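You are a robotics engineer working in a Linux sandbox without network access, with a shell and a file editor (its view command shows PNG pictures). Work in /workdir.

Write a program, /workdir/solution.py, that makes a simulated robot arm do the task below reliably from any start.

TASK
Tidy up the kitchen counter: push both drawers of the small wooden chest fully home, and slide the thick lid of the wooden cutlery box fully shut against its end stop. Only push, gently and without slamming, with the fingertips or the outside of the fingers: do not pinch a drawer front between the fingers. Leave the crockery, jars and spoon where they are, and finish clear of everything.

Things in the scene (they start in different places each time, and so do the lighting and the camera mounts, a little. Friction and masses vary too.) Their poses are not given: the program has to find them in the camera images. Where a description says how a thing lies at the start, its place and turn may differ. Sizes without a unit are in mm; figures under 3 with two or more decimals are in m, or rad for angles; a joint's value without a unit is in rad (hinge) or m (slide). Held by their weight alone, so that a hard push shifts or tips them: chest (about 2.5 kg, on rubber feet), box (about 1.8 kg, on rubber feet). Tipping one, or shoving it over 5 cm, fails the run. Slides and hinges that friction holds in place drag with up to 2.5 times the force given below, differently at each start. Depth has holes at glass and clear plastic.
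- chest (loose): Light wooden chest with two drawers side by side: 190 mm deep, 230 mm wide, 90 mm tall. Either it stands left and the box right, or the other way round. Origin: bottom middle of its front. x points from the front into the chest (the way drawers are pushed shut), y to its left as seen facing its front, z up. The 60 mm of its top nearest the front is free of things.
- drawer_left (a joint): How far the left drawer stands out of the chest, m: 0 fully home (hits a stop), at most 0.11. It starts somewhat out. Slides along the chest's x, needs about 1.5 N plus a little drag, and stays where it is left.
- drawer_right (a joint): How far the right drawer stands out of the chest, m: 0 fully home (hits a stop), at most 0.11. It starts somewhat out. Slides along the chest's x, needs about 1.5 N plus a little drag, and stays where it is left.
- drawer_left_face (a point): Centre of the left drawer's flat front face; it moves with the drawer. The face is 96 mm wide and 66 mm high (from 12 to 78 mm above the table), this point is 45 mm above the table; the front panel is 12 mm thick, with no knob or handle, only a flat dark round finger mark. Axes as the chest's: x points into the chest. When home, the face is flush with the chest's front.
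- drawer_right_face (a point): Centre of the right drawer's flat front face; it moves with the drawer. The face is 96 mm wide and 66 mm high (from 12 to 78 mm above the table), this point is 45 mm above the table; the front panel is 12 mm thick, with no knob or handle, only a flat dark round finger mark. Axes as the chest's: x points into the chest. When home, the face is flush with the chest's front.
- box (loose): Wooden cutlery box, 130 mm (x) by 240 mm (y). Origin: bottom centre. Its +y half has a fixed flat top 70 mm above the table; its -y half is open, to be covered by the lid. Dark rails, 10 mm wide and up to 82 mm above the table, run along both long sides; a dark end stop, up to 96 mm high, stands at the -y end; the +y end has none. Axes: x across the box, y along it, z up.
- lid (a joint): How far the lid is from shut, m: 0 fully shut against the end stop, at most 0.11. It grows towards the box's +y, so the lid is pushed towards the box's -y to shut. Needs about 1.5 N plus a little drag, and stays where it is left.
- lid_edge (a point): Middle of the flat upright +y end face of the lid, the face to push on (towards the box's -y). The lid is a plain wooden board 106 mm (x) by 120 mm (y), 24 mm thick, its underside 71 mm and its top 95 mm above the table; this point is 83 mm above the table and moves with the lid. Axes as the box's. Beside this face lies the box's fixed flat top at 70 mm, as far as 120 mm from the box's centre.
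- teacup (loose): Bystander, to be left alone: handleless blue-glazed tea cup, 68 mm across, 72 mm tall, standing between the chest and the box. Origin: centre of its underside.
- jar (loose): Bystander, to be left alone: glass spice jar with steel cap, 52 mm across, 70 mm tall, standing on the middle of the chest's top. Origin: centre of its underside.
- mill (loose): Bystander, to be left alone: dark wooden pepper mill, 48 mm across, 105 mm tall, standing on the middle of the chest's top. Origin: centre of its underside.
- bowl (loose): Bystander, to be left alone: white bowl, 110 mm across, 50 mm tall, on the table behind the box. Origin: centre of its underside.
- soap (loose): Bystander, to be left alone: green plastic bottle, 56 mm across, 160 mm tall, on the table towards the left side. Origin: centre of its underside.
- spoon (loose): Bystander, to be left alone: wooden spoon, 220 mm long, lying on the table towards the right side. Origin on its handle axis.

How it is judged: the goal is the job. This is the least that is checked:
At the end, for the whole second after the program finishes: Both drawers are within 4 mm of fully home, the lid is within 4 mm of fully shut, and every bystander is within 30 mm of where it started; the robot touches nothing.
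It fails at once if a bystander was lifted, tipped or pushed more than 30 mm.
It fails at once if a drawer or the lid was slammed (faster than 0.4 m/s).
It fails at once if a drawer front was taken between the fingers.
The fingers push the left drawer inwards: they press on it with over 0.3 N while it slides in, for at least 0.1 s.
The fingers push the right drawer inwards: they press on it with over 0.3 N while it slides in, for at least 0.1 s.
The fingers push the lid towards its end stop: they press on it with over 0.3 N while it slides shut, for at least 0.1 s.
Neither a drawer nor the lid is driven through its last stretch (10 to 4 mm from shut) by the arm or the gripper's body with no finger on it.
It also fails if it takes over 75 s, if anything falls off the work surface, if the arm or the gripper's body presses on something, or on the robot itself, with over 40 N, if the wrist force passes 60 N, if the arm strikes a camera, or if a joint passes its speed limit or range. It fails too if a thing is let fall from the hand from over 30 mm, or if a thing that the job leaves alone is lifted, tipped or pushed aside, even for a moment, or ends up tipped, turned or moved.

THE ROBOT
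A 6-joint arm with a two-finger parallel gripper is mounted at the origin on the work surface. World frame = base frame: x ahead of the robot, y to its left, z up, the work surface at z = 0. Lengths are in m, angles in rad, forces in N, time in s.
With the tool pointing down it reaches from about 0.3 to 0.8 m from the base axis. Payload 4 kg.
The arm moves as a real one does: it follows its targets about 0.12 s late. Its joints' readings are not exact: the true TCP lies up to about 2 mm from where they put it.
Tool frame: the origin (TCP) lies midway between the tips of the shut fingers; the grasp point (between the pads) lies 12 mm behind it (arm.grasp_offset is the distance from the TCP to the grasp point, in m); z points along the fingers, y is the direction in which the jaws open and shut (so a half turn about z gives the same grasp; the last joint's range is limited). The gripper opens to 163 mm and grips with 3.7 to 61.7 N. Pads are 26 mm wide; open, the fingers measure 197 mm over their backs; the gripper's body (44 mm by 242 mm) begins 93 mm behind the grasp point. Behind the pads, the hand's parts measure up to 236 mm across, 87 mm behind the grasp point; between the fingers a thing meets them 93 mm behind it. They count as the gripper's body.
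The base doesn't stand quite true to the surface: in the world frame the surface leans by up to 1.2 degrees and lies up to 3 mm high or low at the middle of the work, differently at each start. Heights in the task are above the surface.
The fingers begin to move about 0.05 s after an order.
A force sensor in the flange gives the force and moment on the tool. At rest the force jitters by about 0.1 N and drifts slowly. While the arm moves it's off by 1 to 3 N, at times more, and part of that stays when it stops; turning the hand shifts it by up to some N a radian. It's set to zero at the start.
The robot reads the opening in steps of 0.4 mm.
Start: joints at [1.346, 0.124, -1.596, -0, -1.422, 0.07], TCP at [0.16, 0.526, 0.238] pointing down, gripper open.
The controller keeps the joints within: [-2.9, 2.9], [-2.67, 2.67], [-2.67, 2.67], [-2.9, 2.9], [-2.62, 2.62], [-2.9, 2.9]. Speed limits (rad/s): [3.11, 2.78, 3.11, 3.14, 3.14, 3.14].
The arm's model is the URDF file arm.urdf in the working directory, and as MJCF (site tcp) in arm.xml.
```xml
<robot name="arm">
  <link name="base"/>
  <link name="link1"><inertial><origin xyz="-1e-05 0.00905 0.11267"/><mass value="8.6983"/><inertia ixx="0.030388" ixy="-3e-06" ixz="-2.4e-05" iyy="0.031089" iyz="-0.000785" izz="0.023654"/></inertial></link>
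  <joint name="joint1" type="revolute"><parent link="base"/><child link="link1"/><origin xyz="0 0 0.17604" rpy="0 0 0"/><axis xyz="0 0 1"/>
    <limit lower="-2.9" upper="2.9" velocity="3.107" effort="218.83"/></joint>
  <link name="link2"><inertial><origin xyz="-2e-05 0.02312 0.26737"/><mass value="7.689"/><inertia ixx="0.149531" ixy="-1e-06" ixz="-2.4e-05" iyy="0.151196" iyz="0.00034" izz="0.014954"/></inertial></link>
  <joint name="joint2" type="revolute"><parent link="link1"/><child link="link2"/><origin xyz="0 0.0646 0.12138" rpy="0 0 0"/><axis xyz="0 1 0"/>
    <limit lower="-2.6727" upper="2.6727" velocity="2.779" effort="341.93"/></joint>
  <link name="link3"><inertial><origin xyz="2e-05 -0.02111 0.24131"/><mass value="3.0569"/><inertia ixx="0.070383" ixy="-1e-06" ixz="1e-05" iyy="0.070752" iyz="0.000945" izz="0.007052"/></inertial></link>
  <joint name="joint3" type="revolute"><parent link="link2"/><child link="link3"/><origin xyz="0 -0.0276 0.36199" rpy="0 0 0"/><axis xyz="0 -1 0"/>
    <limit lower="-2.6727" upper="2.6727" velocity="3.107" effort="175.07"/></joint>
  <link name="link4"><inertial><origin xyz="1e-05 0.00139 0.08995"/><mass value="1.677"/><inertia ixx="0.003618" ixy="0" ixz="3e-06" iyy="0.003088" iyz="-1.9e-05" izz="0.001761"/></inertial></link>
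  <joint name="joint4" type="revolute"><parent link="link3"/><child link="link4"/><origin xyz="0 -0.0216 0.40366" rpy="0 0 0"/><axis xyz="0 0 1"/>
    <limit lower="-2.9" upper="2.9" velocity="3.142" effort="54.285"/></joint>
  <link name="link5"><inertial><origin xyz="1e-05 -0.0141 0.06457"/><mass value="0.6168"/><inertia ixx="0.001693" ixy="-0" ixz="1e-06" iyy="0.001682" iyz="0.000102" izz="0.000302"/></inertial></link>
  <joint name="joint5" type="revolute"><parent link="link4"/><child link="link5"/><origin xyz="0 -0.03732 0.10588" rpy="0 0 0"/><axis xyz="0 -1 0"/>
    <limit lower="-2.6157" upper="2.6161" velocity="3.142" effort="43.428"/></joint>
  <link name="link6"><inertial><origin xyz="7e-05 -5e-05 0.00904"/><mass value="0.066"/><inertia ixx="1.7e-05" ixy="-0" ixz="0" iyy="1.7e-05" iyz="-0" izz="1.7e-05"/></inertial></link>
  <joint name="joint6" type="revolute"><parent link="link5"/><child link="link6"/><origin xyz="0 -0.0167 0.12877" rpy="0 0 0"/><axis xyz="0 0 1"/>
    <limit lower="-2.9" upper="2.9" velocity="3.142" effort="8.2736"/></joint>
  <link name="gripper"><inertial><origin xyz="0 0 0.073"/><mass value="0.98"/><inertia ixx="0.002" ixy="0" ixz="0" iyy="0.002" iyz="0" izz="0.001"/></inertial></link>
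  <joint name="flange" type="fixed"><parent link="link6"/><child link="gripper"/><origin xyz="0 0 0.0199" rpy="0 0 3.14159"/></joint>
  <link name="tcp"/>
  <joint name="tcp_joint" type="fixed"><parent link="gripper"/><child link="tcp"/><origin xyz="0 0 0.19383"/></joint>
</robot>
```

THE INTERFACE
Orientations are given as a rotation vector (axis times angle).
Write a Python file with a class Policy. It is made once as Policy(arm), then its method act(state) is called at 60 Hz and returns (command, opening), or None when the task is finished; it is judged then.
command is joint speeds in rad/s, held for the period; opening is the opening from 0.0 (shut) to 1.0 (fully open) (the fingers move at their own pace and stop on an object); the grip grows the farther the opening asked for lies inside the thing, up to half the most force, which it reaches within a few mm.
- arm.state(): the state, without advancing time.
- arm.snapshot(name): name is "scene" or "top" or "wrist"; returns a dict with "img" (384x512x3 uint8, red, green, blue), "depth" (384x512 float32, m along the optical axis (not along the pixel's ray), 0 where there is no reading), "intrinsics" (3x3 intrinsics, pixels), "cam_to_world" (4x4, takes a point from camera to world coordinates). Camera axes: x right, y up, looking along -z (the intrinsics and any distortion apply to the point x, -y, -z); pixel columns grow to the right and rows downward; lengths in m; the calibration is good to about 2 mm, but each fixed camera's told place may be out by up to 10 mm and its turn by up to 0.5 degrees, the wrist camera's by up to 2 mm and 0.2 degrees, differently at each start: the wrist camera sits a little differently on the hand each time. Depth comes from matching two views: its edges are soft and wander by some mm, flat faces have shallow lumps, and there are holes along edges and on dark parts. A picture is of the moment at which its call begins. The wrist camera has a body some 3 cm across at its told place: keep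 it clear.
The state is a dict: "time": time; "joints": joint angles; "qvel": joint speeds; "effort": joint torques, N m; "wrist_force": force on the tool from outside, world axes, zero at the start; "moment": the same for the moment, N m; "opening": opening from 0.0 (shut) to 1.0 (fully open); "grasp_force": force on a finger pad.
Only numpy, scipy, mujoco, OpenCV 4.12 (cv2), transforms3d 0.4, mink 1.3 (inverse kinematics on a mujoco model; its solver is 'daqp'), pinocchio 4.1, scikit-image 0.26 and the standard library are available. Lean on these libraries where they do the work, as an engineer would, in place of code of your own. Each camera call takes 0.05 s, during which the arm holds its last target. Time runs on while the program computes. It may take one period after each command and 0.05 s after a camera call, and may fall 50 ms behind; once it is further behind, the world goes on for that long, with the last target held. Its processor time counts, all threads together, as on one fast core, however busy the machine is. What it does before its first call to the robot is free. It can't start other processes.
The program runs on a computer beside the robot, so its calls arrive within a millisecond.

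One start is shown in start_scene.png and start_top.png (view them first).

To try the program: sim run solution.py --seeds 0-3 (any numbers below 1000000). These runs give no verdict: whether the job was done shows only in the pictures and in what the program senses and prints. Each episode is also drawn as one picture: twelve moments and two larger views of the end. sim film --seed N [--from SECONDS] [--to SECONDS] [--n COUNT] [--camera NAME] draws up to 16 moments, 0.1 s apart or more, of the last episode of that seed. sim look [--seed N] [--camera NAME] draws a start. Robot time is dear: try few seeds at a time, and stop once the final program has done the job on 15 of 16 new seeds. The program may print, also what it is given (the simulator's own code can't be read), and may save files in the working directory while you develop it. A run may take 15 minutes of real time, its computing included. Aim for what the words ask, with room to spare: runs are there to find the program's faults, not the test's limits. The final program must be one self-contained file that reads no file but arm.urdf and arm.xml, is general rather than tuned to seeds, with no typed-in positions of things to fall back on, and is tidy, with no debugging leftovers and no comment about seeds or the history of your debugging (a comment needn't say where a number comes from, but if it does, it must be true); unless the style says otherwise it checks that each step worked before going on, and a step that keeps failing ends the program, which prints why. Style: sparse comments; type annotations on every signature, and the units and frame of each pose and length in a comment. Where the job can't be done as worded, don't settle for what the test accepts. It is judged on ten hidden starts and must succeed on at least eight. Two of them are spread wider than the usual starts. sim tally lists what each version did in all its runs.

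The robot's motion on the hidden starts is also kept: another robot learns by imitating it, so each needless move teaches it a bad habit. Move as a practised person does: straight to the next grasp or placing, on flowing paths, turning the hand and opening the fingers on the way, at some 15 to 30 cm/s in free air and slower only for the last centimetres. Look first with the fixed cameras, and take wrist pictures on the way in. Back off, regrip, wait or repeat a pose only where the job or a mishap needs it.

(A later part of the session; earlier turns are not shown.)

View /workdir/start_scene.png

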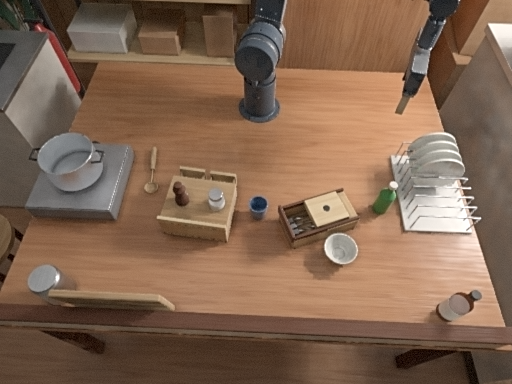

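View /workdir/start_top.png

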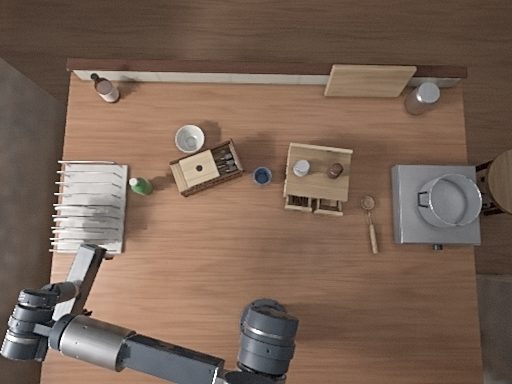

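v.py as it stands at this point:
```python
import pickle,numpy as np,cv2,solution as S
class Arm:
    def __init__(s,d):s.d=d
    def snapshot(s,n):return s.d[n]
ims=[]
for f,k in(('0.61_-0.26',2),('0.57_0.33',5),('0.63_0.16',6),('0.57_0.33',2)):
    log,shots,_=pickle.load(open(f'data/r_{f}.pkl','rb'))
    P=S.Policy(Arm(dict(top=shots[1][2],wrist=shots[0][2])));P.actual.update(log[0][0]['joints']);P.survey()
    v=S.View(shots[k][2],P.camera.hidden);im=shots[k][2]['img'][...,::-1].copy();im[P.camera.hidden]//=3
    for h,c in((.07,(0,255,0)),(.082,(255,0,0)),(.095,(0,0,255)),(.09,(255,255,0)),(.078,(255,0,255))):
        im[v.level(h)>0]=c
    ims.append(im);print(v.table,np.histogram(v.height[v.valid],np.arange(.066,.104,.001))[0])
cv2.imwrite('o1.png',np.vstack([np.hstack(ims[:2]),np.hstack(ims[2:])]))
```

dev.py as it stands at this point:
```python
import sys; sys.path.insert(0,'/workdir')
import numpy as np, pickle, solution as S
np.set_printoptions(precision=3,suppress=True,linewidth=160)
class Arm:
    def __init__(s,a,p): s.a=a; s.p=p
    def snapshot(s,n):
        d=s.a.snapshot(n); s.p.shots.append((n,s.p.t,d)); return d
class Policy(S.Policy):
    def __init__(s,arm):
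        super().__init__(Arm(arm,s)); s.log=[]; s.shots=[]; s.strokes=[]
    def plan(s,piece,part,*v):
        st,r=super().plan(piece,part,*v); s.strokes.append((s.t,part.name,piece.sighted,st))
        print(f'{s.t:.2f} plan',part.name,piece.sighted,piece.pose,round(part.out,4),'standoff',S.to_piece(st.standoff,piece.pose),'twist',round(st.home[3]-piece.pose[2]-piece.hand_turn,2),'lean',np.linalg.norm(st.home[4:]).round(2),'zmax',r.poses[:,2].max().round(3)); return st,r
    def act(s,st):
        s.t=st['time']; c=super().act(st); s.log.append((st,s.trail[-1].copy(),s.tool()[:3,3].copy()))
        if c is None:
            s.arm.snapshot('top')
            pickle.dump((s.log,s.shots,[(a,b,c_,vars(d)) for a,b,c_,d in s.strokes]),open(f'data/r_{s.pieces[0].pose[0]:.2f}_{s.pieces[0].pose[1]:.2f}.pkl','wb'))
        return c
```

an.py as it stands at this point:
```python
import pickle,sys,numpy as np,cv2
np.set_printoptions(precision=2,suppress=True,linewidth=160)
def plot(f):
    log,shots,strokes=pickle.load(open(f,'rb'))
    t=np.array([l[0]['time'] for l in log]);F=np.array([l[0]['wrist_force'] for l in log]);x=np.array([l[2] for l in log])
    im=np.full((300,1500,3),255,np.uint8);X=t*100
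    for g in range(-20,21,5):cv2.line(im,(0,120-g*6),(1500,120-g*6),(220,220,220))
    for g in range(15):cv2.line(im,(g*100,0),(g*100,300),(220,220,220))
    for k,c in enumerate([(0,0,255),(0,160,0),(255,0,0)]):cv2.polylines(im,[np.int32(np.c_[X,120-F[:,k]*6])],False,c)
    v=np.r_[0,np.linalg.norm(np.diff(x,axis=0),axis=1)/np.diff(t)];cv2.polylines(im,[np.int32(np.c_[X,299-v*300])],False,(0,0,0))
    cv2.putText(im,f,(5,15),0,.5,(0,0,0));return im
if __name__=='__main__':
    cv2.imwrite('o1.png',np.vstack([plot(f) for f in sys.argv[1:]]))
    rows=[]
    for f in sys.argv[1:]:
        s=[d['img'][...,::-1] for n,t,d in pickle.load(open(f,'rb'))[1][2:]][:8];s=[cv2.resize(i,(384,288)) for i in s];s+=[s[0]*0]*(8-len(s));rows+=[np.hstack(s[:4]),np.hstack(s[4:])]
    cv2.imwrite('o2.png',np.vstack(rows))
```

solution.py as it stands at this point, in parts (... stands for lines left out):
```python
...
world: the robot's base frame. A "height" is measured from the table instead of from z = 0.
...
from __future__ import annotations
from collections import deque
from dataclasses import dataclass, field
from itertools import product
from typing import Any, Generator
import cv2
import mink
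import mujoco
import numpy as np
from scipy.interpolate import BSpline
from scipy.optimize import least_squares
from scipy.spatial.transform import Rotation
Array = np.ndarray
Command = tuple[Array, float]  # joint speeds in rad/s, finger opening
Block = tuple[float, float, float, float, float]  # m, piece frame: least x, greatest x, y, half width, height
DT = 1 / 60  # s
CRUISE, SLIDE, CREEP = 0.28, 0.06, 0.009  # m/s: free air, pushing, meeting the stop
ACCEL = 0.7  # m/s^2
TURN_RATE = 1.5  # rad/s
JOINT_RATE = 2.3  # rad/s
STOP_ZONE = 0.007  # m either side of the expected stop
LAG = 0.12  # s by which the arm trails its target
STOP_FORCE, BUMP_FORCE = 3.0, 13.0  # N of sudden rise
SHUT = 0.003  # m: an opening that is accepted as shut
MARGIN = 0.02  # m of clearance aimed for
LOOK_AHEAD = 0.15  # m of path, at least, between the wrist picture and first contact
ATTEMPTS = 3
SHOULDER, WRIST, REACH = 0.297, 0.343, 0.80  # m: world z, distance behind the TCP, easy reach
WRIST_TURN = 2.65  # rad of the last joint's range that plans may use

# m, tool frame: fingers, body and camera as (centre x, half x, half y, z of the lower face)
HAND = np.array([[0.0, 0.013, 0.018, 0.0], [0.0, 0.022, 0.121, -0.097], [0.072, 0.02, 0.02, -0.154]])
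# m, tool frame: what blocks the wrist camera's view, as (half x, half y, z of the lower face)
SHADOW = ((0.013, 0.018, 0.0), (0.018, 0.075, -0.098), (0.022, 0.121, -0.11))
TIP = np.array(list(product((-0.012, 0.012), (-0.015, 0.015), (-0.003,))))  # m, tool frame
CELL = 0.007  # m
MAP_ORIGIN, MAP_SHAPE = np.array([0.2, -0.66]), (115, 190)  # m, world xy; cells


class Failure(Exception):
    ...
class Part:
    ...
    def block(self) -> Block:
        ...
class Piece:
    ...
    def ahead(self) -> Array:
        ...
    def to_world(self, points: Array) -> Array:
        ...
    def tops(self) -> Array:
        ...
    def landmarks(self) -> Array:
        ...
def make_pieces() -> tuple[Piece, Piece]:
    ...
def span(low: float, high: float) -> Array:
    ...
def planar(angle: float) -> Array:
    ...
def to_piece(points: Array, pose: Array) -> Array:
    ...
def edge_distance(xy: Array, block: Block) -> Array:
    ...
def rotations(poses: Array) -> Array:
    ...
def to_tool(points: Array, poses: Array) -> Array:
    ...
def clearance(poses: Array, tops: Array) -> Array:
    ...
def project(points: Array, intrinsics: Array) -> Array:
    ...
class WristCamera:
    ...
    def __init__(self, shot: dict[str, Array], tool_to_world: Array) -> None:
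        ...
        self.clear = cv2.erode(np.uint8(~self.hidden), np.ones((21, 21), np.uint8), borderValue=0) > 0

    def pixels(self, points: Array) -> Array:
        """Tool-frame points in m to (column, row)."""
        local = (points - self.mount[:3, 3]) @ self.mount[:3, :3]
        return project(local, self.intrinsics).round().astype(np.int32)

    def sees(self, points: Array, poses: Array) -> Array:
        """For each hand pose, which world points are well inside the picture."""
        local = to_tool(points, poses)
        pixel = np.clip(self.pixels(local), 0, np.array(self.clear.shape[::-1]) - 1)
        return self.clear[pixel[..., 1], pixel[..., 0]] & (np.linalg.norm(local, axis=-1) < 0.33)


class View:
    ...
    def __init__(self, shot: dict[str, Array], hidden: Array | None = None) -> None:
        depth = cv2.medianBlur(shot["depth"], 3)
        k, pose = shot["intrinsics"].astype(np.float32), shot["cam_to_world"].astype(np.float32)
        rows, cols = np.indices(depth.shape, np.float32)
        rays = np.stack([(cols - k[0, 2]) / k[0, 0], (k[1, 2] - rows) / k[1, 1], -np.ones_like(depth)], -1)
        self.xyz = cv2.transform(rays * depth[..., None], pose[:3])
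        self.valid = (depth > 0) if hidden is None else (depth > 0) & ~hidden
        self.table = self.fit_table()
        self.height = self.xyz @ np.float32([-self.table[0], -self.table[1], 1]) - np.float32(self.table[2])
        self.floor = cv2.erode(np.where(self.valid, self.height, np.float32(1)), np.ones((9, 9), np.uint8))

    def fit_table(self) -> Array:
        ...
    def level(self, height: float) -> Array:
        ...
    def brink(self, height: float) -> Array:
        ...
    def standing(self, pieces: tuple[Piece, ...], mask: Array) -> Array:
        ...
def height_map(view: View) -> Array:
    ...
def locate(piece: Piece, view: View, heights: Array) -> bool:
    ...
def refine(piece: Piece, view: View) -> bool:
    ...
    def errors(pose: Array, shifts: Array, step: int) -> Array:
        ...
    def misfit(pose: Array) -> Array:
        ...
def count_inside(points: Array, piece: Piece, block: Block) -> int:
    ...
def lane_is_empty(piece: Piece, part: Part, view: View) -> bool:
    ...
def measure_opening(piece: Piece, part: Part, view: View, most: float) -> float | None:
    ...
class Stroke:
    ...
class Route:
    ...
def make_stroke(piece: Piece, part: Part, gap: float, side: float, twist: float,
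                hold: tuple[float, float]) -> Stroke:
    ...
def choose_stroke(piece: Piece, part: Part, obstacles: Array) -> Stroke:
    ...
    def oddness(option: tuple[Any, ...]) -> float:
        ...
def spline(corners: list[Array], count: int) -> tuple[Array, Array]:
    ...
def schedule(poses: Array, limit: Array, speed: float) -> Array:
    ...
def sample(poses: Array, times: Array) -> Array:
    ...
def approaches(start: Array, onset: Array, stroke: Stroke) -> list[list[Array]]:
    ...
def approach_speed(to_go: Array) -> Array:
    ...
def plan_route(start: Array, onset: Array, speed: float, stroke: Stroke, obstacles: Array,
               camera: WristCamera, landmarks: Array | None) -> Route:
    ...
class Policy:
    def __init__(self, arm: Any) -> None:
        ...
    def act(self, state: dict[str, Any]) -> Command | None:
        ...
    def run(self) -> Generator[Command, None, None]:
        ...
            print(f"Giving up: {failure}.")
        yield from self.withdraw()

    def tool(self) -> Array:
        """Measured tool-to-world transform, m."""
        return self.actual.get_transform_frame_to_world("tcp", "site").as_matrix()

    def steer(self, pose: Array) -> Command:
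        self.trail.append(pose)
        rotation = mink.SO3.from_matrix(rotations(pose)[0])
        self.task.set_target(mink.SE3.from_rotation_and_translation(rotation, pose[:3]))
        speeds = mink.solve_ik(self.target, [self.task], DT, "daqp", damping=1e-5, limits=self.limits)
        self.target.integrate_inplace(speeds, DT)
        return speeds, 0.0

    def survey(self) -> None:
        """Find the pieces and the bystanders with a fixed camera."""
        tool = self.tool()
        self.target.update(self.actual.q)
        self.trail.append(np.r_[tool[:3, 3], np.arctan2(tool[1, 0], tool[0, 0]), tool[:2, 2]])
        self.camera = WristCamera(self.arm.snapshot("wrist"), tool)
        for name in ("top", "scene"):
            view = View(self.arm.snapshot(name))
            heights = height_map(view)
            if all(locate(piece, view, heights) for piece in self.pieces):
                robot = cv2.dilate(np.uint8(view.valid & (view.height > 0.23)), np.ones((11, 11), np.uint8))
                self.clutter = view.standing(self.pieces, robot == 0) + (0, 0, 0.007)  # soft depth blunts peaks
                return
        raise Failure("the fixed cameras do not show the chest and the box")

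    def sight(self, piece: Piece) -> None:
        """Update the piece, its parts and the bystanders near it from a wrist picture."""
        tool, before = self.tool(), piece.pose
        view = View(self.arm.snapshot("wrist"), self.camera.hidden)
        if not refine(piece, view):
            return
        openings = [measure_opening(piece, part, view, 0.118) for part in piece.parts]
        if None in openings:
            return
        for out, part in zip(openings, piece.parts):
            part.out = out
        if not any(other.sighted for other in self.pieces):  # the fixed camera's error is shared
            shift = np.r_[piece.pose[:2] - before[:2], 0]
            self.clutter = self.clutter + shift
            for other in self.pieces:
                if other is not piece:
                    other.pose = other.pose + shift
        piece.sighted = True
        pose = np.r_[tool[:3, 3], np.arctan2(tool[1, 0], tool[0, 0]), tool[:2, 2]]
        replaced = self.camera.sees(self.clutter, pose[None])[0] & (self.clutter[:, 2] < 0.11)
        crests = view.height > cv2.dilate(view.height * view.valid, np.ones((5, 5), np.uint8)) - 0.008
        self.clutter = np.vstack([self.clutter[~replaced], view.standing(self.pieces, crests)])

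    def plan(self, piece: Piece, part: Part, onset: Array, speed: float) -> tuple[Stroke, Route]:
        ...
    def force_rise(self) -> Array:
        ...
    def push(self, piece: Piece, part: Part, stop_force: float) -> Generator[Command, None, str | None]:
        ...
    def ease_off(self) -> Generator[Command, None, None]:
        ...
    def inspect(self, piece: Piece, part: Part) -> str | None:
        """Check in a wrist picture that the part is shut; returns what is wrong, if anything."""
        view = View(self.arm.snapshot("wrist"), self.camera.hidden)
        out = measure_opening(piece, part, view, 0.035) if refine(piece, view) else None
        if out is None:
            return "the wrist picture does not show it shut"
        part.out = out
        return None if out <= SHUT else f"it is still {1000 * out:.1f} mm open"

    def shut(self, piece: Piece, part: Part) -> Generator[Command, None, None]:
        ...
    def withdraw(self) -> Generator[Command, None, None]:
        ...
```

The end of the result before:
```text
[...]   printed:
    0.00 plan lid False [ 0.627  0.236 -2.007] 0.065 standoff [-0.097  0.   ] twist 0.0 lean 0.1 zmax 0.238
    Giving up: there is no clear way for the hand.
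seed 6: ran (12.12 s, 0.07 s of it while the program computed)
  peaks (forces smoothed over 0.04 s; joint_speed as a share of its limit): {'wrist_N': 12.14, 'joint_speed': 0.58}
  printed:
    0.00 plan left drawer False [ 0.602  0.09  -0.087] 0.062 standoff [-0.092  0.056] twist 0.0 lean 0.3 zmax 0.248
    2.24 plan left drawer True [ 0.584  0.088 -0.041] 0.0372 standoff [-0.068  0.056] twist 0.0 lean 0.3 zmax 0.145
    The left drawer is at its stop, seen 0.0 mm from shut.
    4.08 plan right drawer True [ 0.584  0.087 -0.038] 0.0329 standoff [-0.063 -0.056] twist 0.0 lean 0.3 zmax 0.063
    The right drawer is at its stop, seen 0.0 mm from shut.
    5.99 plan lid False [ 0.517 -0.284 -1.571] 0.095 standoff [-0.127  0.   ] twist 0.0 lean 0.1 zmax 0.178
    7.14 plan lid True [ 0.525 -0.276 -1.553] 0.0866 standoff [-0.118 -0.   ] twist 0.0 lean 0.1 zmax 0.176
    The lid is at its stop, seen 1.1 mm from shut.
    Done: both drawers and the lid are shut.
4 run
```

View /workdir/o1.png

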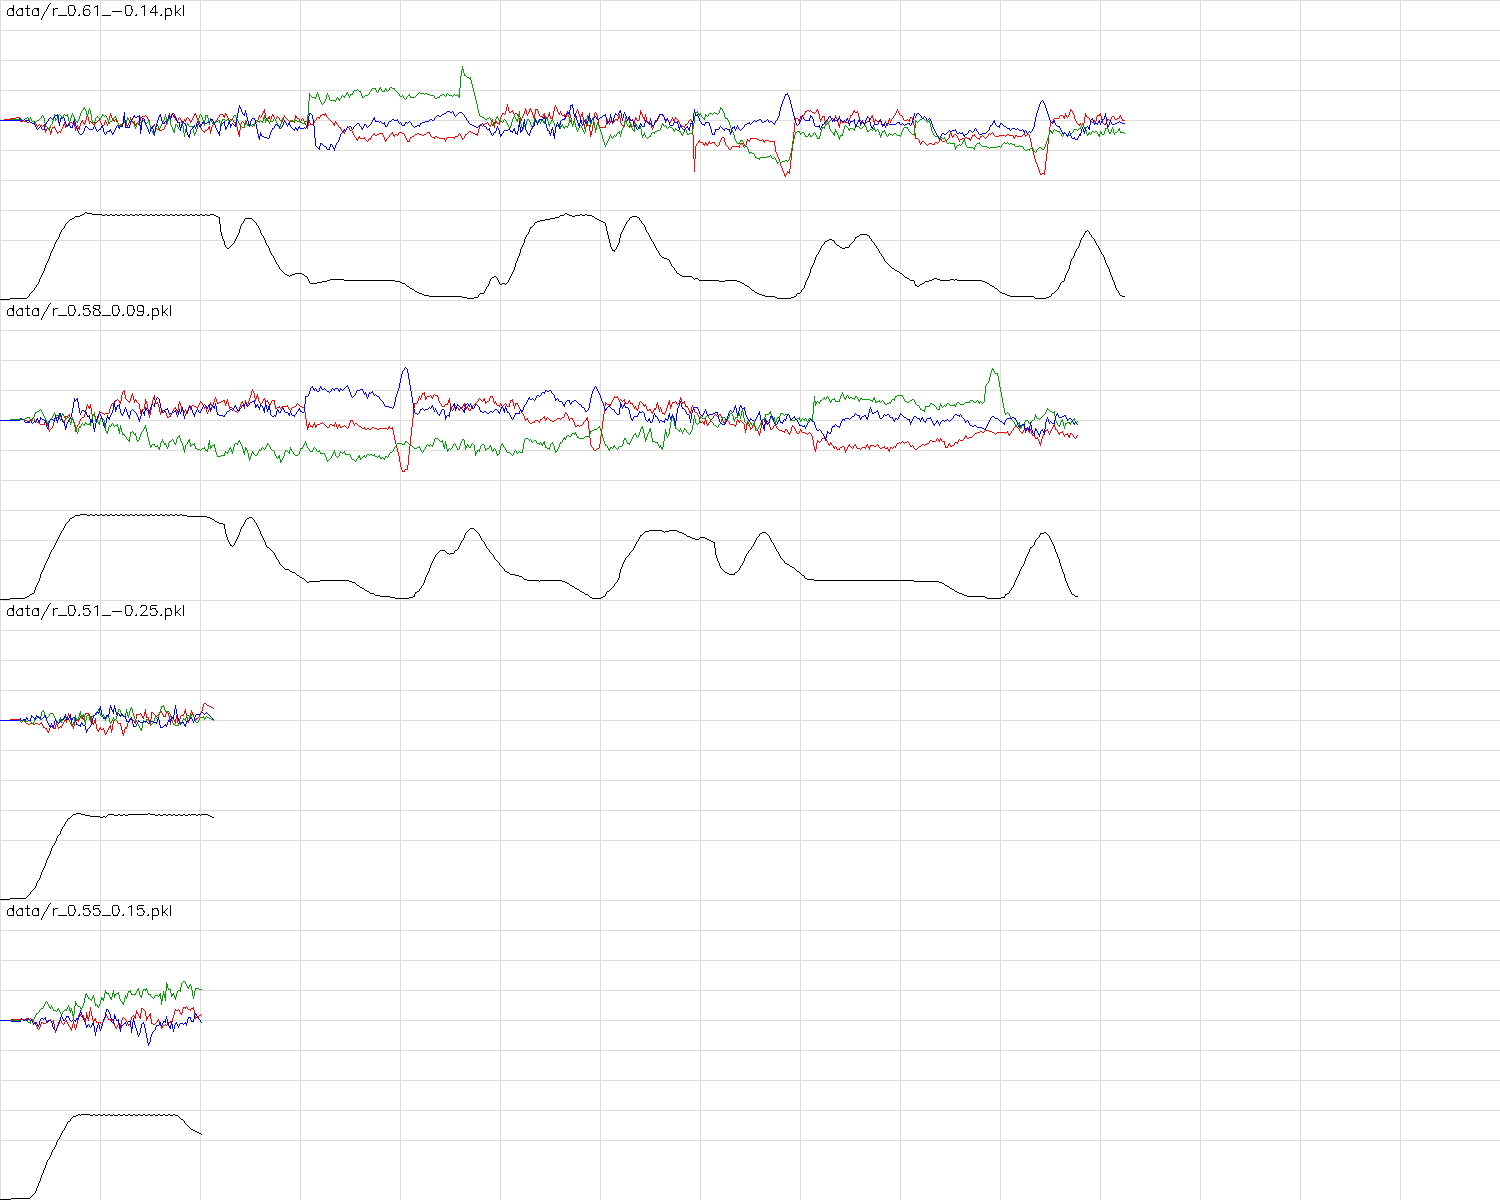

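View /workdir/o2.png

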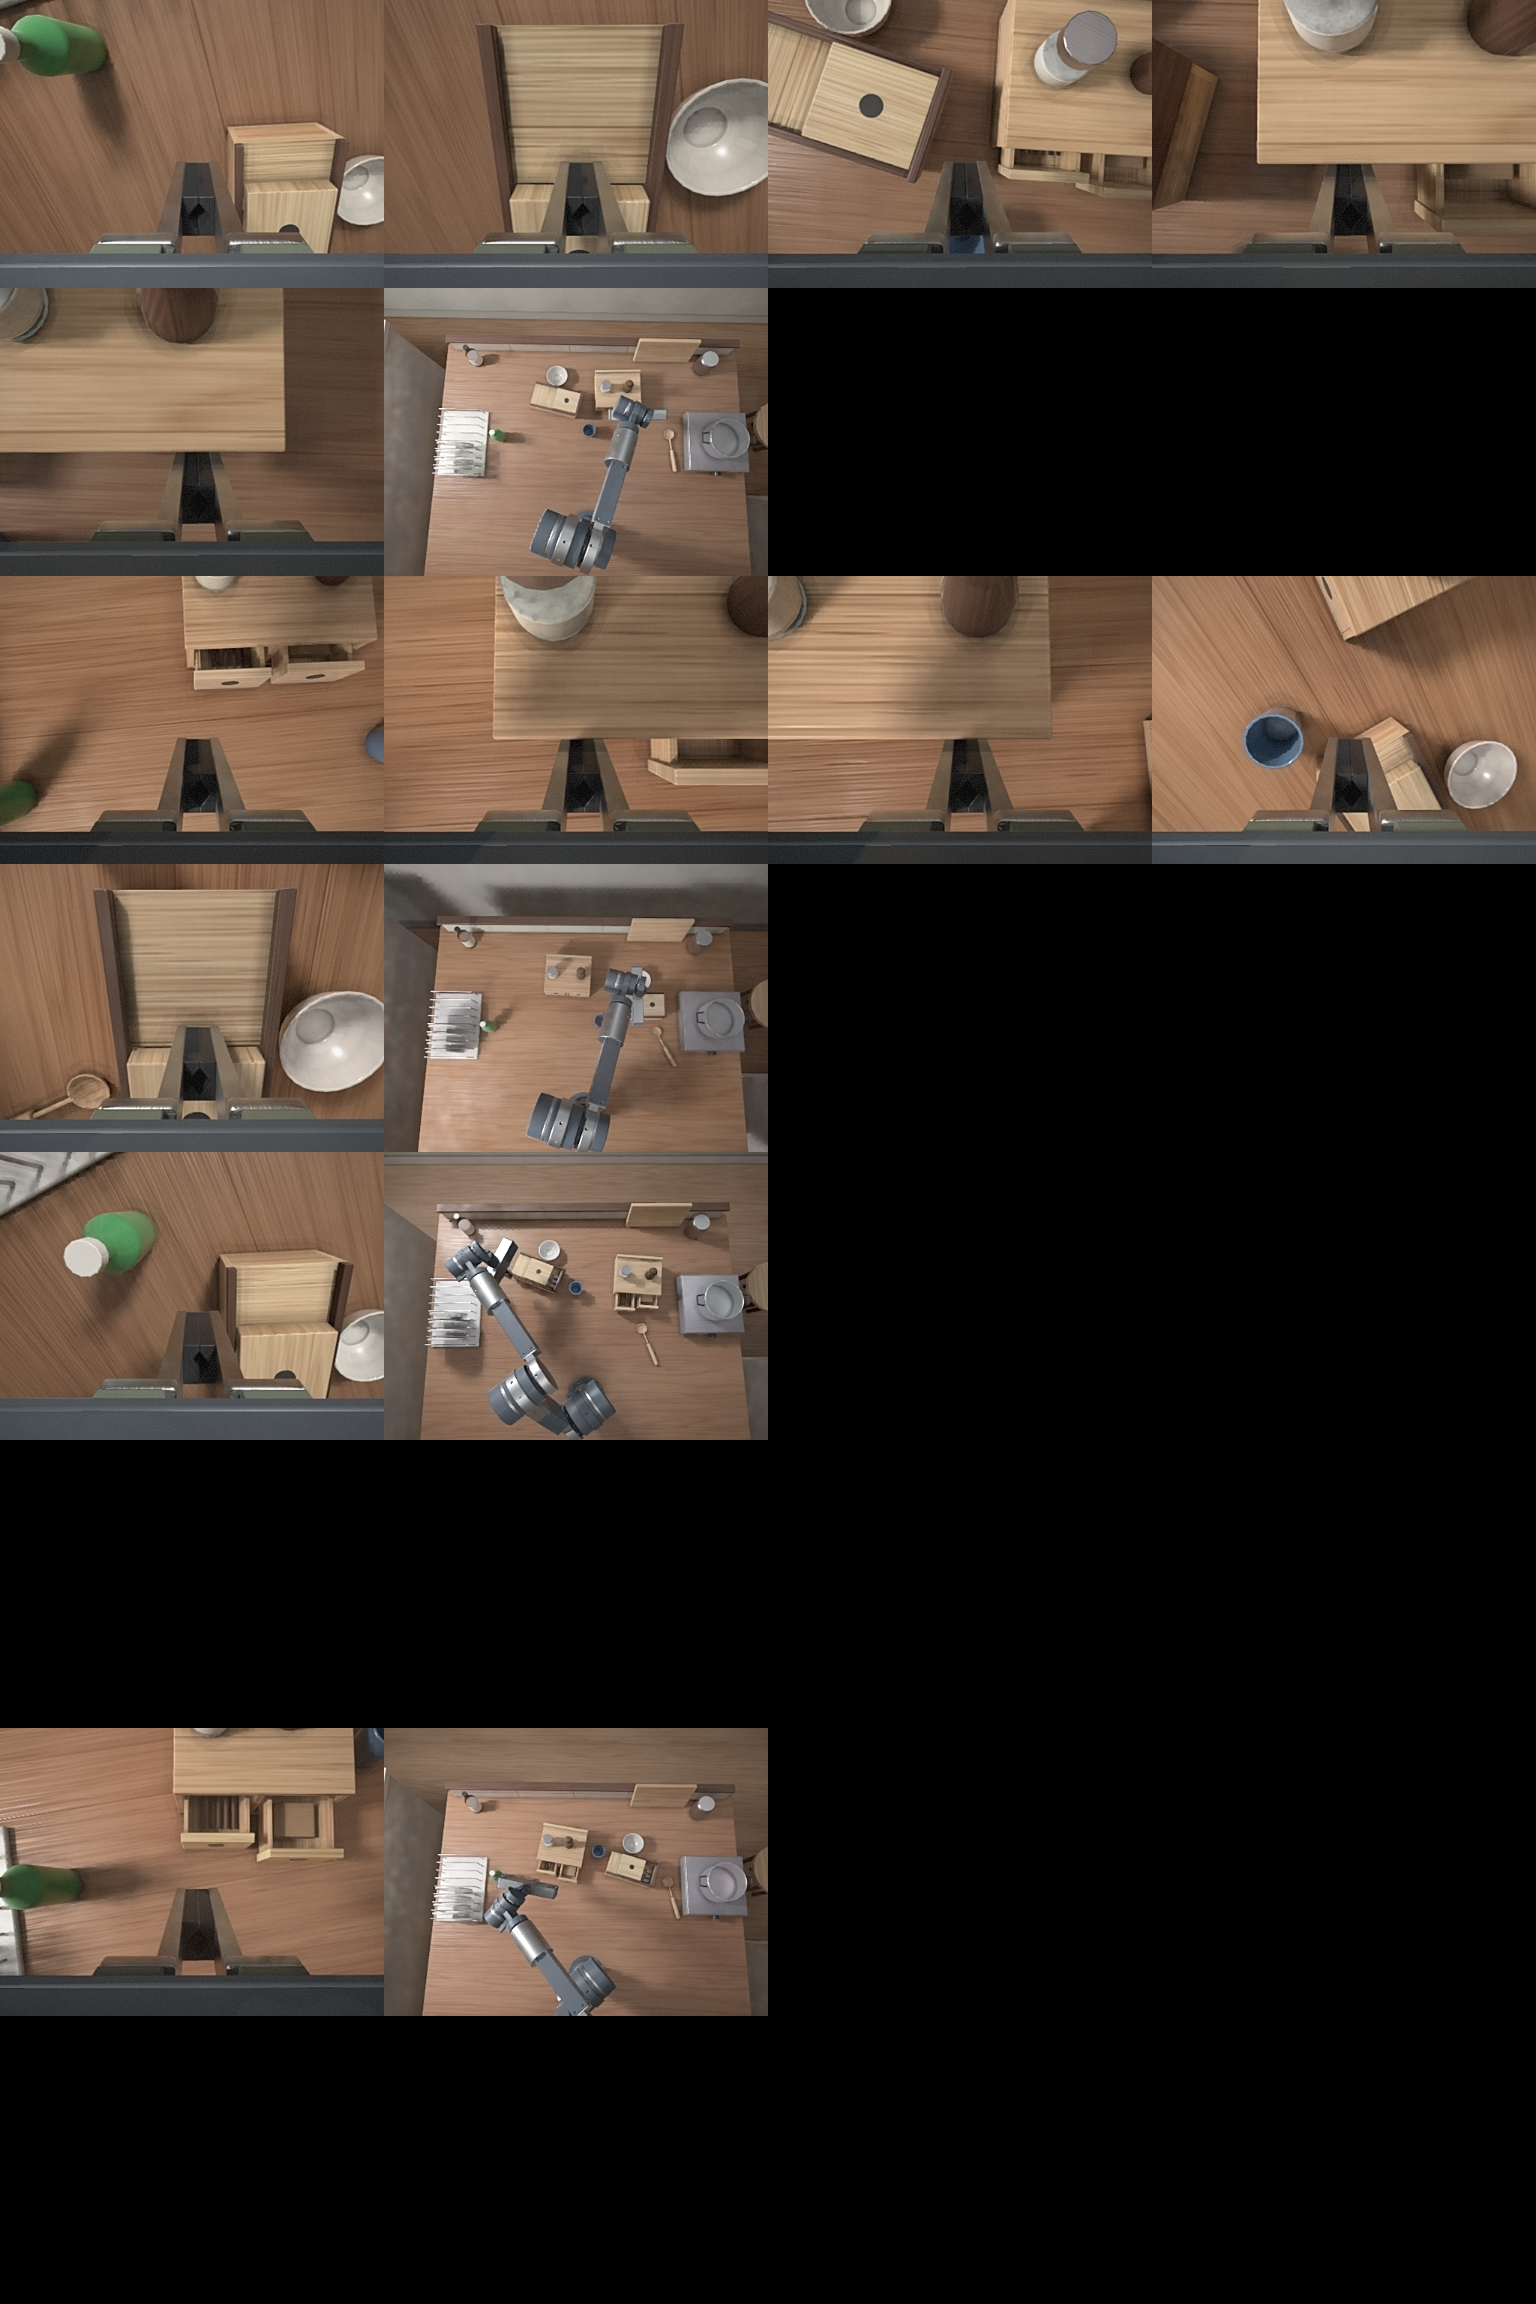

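```bash
cd /workdir; cat > v.py <<'E'
import pickle,glob,numpy as np,cv2,solution as S
np.set_printoptions(precision=3,suppress=True,linewidth=160)
class Arm:
    def __init__(s,d):s.d=d
    def snapshot(s,n):return s.d[n]
for f in sorted(glob.glob('data/r_*')):
    log,shots,_=pickle.load(open(f,'rb'))
    P=S.Policy(Arm(dict(top=shots[1][2],wrist=shots[0][2])));P.actual.update(log[0][0]['joints']);P.survey()
    print(f,P.camera.mount[:3,3],P.camera.mount[:3,2])
    for n,t,sh in shots[2:-1]:
        v=S.View(sh,P.camera.hidden);T=sh['cam_to_world']@np.linalg.inv(P.camera.mount);q=(v.xyz-T[:3,3])@T[:3,:3]
        m=v.valid&(q[...,2]<0)&(abs(q[...,0])<.04)&(abs(q[...,1])<.125)
        if m.any():r,c=np.nonzero(m);print('   ',round(t,2),m.sum(),r.min(),r.max(),c.min(),c.max(),q[m].min(0),q[m].max(0))
E
python v.py
```

```text
data/r_0.51_-0.25.pkl [ 0.072 -0.002 -0.174] [ 0.25   0.    -0.968]
    2.07 366 300 305 140 399 [-0.04  -0.068 -0.098] [ 0.021  0.06  -0.009]
data/r_0.55_0.15.pkl [ 0.072 -0.002 -0.174] [ 0.25   0.    -0.968]
    1.95 206 303 305 143 396 [-0.027 -0.037 -0.096] [ 0.019  0.041 -0.028]
data/r_0.57_0.30.pkl [ 0.072 -0.002 -0.174] [ 0.25   0.    -0.968]
    4.6 21347 167 283 57 511 [-0.028 -0.113 -0.031] [ 0.04   0.125 -0.   ]
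    7.32 15921 167 221 5 380 [ 0.009 -0.125 -0.029] [ 0.04   0.065 -0.   ]
    11.28 4886 167 302 144 377 [-0.04  -0.065 -0.011] [ 0.04   0.064 -0.   ]
data/r_0.57_0.33.pkl [ 0.072 -0.002 -0.174] [ 0.25   0.    -0.968]
    4.22 25036 167 297 26 511 [-0.04  -0.125 -0.025] [ 0.04   0.125 -0.   ]
    7.14 14596 170 217 12 382 [ 0.011 -0.125 -0.028] [ 0.04   0.068 -0.   ]
    11.68 6211 167 305 144 378 [-0.04  -0.066 -0.048] [ 0.04   0.065 -0.   ]
data/r_0.58_0.09.pkl [ 0.072 -0.002 -0.174] [ 0.25   0.    -0.968]
    4.08 18812 173 279 145 511 [-0.029 -0.066 -0.027] [ 0.04   0.125 -0.   ]
    5.99 15190 168 218 8 379 [ 0.01  -0.125 -0.027] [ 0.04   0.065 -0.   ]
    9.97 5213 167 303 144 376 [-0.04  -0.066 -0.012] [ 0.04   0.063 -0.   ]
data/r_0.60_-0.27.pkl [ 0.072 -0.002 -0.174] [ 0.25   0.    -0.968]
    4.22 6660 167 305 136 374 [-0.04  -0.071 -0.015] [ 0.04   0.063 -0.   ]
    8.64 16657 173 305 139 511 [-0.04  -0.068 -0.028] [ 0.04   0.125 -0.   ]
    11.51 15322 169 219 7 381 [ 0.009 -0.125 -0.027] [ 0.04   0.067 -0.   ]
data/r_0.61_-0.14.pkl [ 0.072 -0.002 -0.174] [ 0.25   0.    -0.968]
    4.71 6278 167 305 142 380 [-0.04  -0.067 -0.014] [ 0.04   0.066 -0.   ]
    7.89 19456 168 305 140 511 [-0.04  -0.069 -0.029] [ 0.04   0.125 -0.   ]
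    10.44 15483 170 219 6 381 [ 0.01  -0.125 -0.028] [ 0.04   0.067 -0.   ]
data/r_0.61_-0.26.pkl [ 0.072 -0.002 -0.174] [ 0.25   0.    -0.968]
data/r_0.63_0.16.pkl [ 0.072 -0.002 -0.174] [ 0.25   0.    -0.968]
    4.88 16977 169 305 143 511 [-0.04  -0.068 -0.028] [ 0.04   0.124 -0.   ]
    8.05 15358 172 305 9 491 [-0.04  -0.125 -0.026] [ 0.04   0.125 -0.   ]
    11.4 5957 167 304 142 379 [-0.04  -0.067 -0.013] [ 0.04   0.065 -0.   ]
```

```bash
cd /workdir; cat > edit4.py <<'E'
exec(open('edit1.py').read().split('R("0.28')[0])
R("SHADOW = ((0.013, 0.018, 0.0), (0.018, 0.075, -0.098), (0.022, 0.121, -0.11))","SHADOW = ((0.014, 0.02, 0.001), (0.019, 0.075, -0.097), (0.022, 0.121, -0.11))")
R("""    def sees(self""",'''    def view(self, shot: dict[str, Array]) -> View:
        """The picture without the hand. Near parts move most with the mount, so depth masks them too."""
        near = np.uint8((shot["depth"] > 0) & (shot["depth"] < 0.11))
        return View(shot, self.hidden | (cv2.dilate(near, np.ones((13, 13), np.uint8)) > 0))

    def sees(self''')
s=s.replace('View(self.arm.snapshot("wrist"), self.camera.hidden)','self.camera.view(self.arm.snapshot("wrist"))')
R("""        self.valid = (depth > 0) if hidden is None else (depth > 0) & ~hidden
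""","""        self.measured = depth > 0
        self.valid = self.measured if hidden is None else self.measured & ~hidden
""")
R("view.height * view.valid","view.height * view.measured")
R("""        tool, before = self.tool(), piece.pose
""","""        hand, before = self.hand(), piece.pose
""")
R("""        pose = np.r_[tool[:3, 3], np.arctan2(tool[1, 0], tool[0, 0]), tool[:2, 2]]
        replaced = self.camera.sees(self.clutter, pose[None])""","""        replaced = self.camera.sees(self.clutter, hand[None])""")
R("""        tool = self.tool()
        self.target.update(self.actual.q)
        self.trail.append(np.r_[tool[:3, 3], np.arctan2(tool[1, 0], tool[0, 0]), tool[:2, 2]])
        self.camera = WristCamera(self.arm.snapshot("wrist"), tool)""","""        self.target.update(self.actual.q)
        self.trail.append(self.hand())
        self.camera = WristCamera(self.arm.snapshot("wrist"), self.tool())""")
R("""    def steer(""",'''    def hand(self) -> Array:
        """Measured hand pose, for small leans."""
        tool = self.tool()
        return np.r_[tool[:3, 3], np.arctan2(tool[1, 0], tool[0, 0]), tool[:2, 2]]

    def steer(''')
open('solution.py','w').write(s)
E
python edit4.py; sed -i 's/S.View(sh,P.camera.hidden)/P.camera.view(sh)/; s/if m.any():/if m.any() and T[2,3]>.11:/' v.py; python v.py | grep '^ '; sim run dev.py --seeds 4-5 | grep -v drawn;  for s in 45 34 22 24; do sim run dev.py --seeds $s | grep -v drawn & done; wait;  python an.py $(ls -t data/r_* | head -6)
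```

View /workdir/o1.png

```text
seed 4: ran (12.72 s, 0.08 s of it while the program computed)
  peaks (forces smoothed over 0.04 s; joint_speed as a share of its limit): {'wrist_N': 14.53, 'joint_speed': 0.65}
  printed:
    0.00 plan left drawer False [ 0.554  0.154 -0.175] 0.074 standoff [-0.104  0.056] twist 0.0 lean 0.3 zmax 0.249
    2.02 plan left drawer True [ 0.55   0.149 -0.152] 0.0601 standoff [-0.091  0.056] twist 0.0 lean 0.3 zmax 0.164
    The left drawer is at its stop, seen 0.0 mm from shut.
    4.17 plan right drawer True [ 0.549  0.149 -0.156] 0.08 standoff [-0.111 -0.056] twist 0.0 lean 0.3 zmax 0.059
    The right drawer is at its stop, seen 0.0 mm from shut.
    7.00 plan lid False [ 0.524 -0.231 -1.833] 0.08 standoff [-0.112 -0.   ] twist 0.0 lean 0.1 zmax 0.122
    8.22 plan lid True [ 0.533 -0.221 -1.857] 0.0638 standoff [-0.096 -0.   ] twist 0.0 lean 0.1 zmax 0.121
    The lid is at its stop, seen 0.3 mm from shut.
    Done: both drawers and the lid are shut.
seed 5: ran (14.02 s, 0.07 s of it while the program computed)
  peaks (forces smoothed over 0.04 s; joint_speed as a share of its limit): {'wrist_N': 13.59, 'joint_speed': 0.3}
  printed:
    0.00 plan lid False [ 0.627  0.236 -2.007] 0.065 standoff [-0.097  0.   ] twist 0.0 lean 0.1 zmax 0.238
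    2.13 plan lid True [ 0.621  0.242 -1.959] 0.0494 standoff [-0.081 -0.   ] twist 0.0 lean 0.1 zmax 0.141
    The lid is at its stop, seen 0.1 mm from shut.
    4.35 plan left drawer False [ 0.507 -0.245 -0.175] 0.101 standoff [-0.132  0.056] twist 0.0 lean 0.3 zmax 0.244
    6.87 plan left drawer True [ 0.503 -0.266 -0.076] 0.0846 standoff [-0.115  0.056] twist 0.0 lean 0.3 zmax 0.149
    The left drawer is at its stop, seen 0.0 mm from shut.
    9.35 plan right drawer True [ 0.503 -0.267 -0.075] 0.0656 standoff [-0.096 -0.056] twist 0.0 lean 0.3 zmax 0.053
    The right drawer is at its stop, seen 0.0 mm from shut.
    Done: both drawers and the lid are shut.
2 run
seed 22: ran (12.7 s, 0.08 s of it while the program computed)
  peaks (forces smoothed over 0.04 s; joint_speed as a share of its limit): {'wrist_N': 9.45, 'joint_speed': 0.36}
  printed:
    0.00 plan lid False [ 0.536  0.222 -1.222] 0.059 standoff [-0.091  0.   ] twist 0.0 lean 0.1 zmax 0.238
    1.78 plan lid True [ 0.521  0.23  -1.179] 0.039 standoff [-0.071  0.   ] twist 0.0 lean 0.1 zmax 0.182
    The lid is at its stop, seen 0.9 mm from shut.
    3.68 plan left drawer False [ 0.699 -0.079  0.087] 0.074 standoff [-0.105  0.056] twist 0.0 lean 0.3 zmax 0.224
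    5.52 plan left drawer True [ 0.702 -0.085  0.074] 0.0602 standoff [-0.091  0.056] twist 0.0 lean 0.3 zmax 0.151
    The left drawer is at its stop, seen 0.0 mm from shut.
    7.83 plan right drawer True [ 0.702 -0.086  0.071] 0.0637 standoff [-0.094 -0.056] twist 0.0 lean 0.3 zmax 0.056
    The right drawer is at its stop, seen 0.0 mm from shut.
    Done: both drawers and the lid are shut.
1 run
seed 24: ran (12.92 s, 0.07 s of it while the program computed)
  peaks (forces smoothed over 0.04 s; joint_speed as a share of its limit): {'wrist_N': 21.99, 'joint_speed': 0.37}
  printed:
    0.00 plan lid False [ 0.543  0.145 -2.182] 0.08 standoff [-0.112  0.   ] twist 0.0 lean 0.1 zmax 0.238
    2.02 plan lid True [ 0.551  0.139 -2.171] 0.0591 standoff [-0.091  0.   ] twist 0.0 lean 0.1 zmax 0.148
    The lid is at its stop, seen 0.1 mm from shut.
    4.78 plan left drawer False [ 0.554 -0.162  0.   ] 0.092 standoff [-0.123  0.056] twist 0.0 lean 0.3 zmax 0.165
    5.97 plan left drawer True [ 0.544 -0.172  0.016] 0.0749 standoff [-0.106  0.056] twist 0.0 lean 0.3 zmax 0.142
    The left drawer is at its stop, seen 0.0 mm from shut.
    8.22 plan right drawer True [ 0.543 -0.173  0.014] 0.0686 standoff [-0.099 -0.056] twist 0.0 lean 0.3 zmax 0.057
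    The right drawer is at its stop, seen 0.0 mm from shut.
    Done: both drawers and the lid are shut.
1 run
seed 34: ran (13.62 s, 0.08 s of it while the program computed)
  peaks (forces smoothed over 0.04 s; joint_speed as a share of its limit): {'wrist_N': 13.77, 'joint_speed': 0.64}
  printed:
    0.00 plan left drawer False [0.462 0.298 0.087] 0.095 standoff [-0.126  0.056] twist 0.0 lean 0.3 zmax 0.246
    1.47 plan left drawer True [0.449 0.305 0.072] 0.0826 standoff [-0.113  0.056] twist 0.0 lean 0.3 zmax 0.148
    The left drawer is at its stop, seen 0.0 mm from shut.
    4.22 plan right drawer True [0.449 0.305 0.07 ] 0.0798 standoff [-0.11  -0.056] twist 0.0 lean 0.3 zmax 0.058
    The right drawer is at its stop, seen 0.0 mm from shut.
    7.28 plan lid False [ 0.55  -0.176 -1.571] 0.083 standoff [-0.115  0.   ] twist 0.0 lean 0.1 zmax 0.198
    8.77 plan lid True [ 0.555 -0.173 -1.695] 0.0759 standoff [-0.108 -0.   ] twist 0.0 lean 0.1 zmax 0.192
    The lid is at its stop, seen 0.5 mm from shut.
    Done: both drawers and the lid are shut.
1 run
seed 45: ran (14.01 s, 0.09 s of it while the program computed)
  peaks (forces smoothed over 0.04 s; joint_speed as a share of its limit): {'wrist_N': 11.25, 'joint_speed': 0.5}
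  printed:
    0.00 plan left drawer False [0.665 0.144 0.087] 0.083 standoff [-0.114  0.056] twist 0.0 lean 0.3 zmax 0.256
    2.34 plan left drawer True [0.647 0.147 0.135] 0.0675 standoff [-0.098  0.056] twist 0.0 lean 0.3 zmax 0.177
    The left drawer is at its stop, seen 0.0 mm from shut.
    4.84 plan right drawer True [0.647 0.147 0.132] 0.0644 standoff [-0.095 -0.056] twist 0.0 lean 0.3 zmax 0.111
    The right drawer is at its stop, seen 0.0 mm from shut.
    7.72 plan lid False [ 0.56  -0.167 -1.309] 0.101 standoff [-0.133  0.   ] twist 0.0 lean 0.1 zmax 0.257
    9.36 plan lid True [ 0.564 -0.151 -1.34 ] 0.0866 standoff [-0.118 -0.   ] twist 0.0 lean 0.1 zmax 0.203
    The lid is at its stop, seen 0.0 mm from shut.
    Done: both drawers and the lid are shut.
1 run
```

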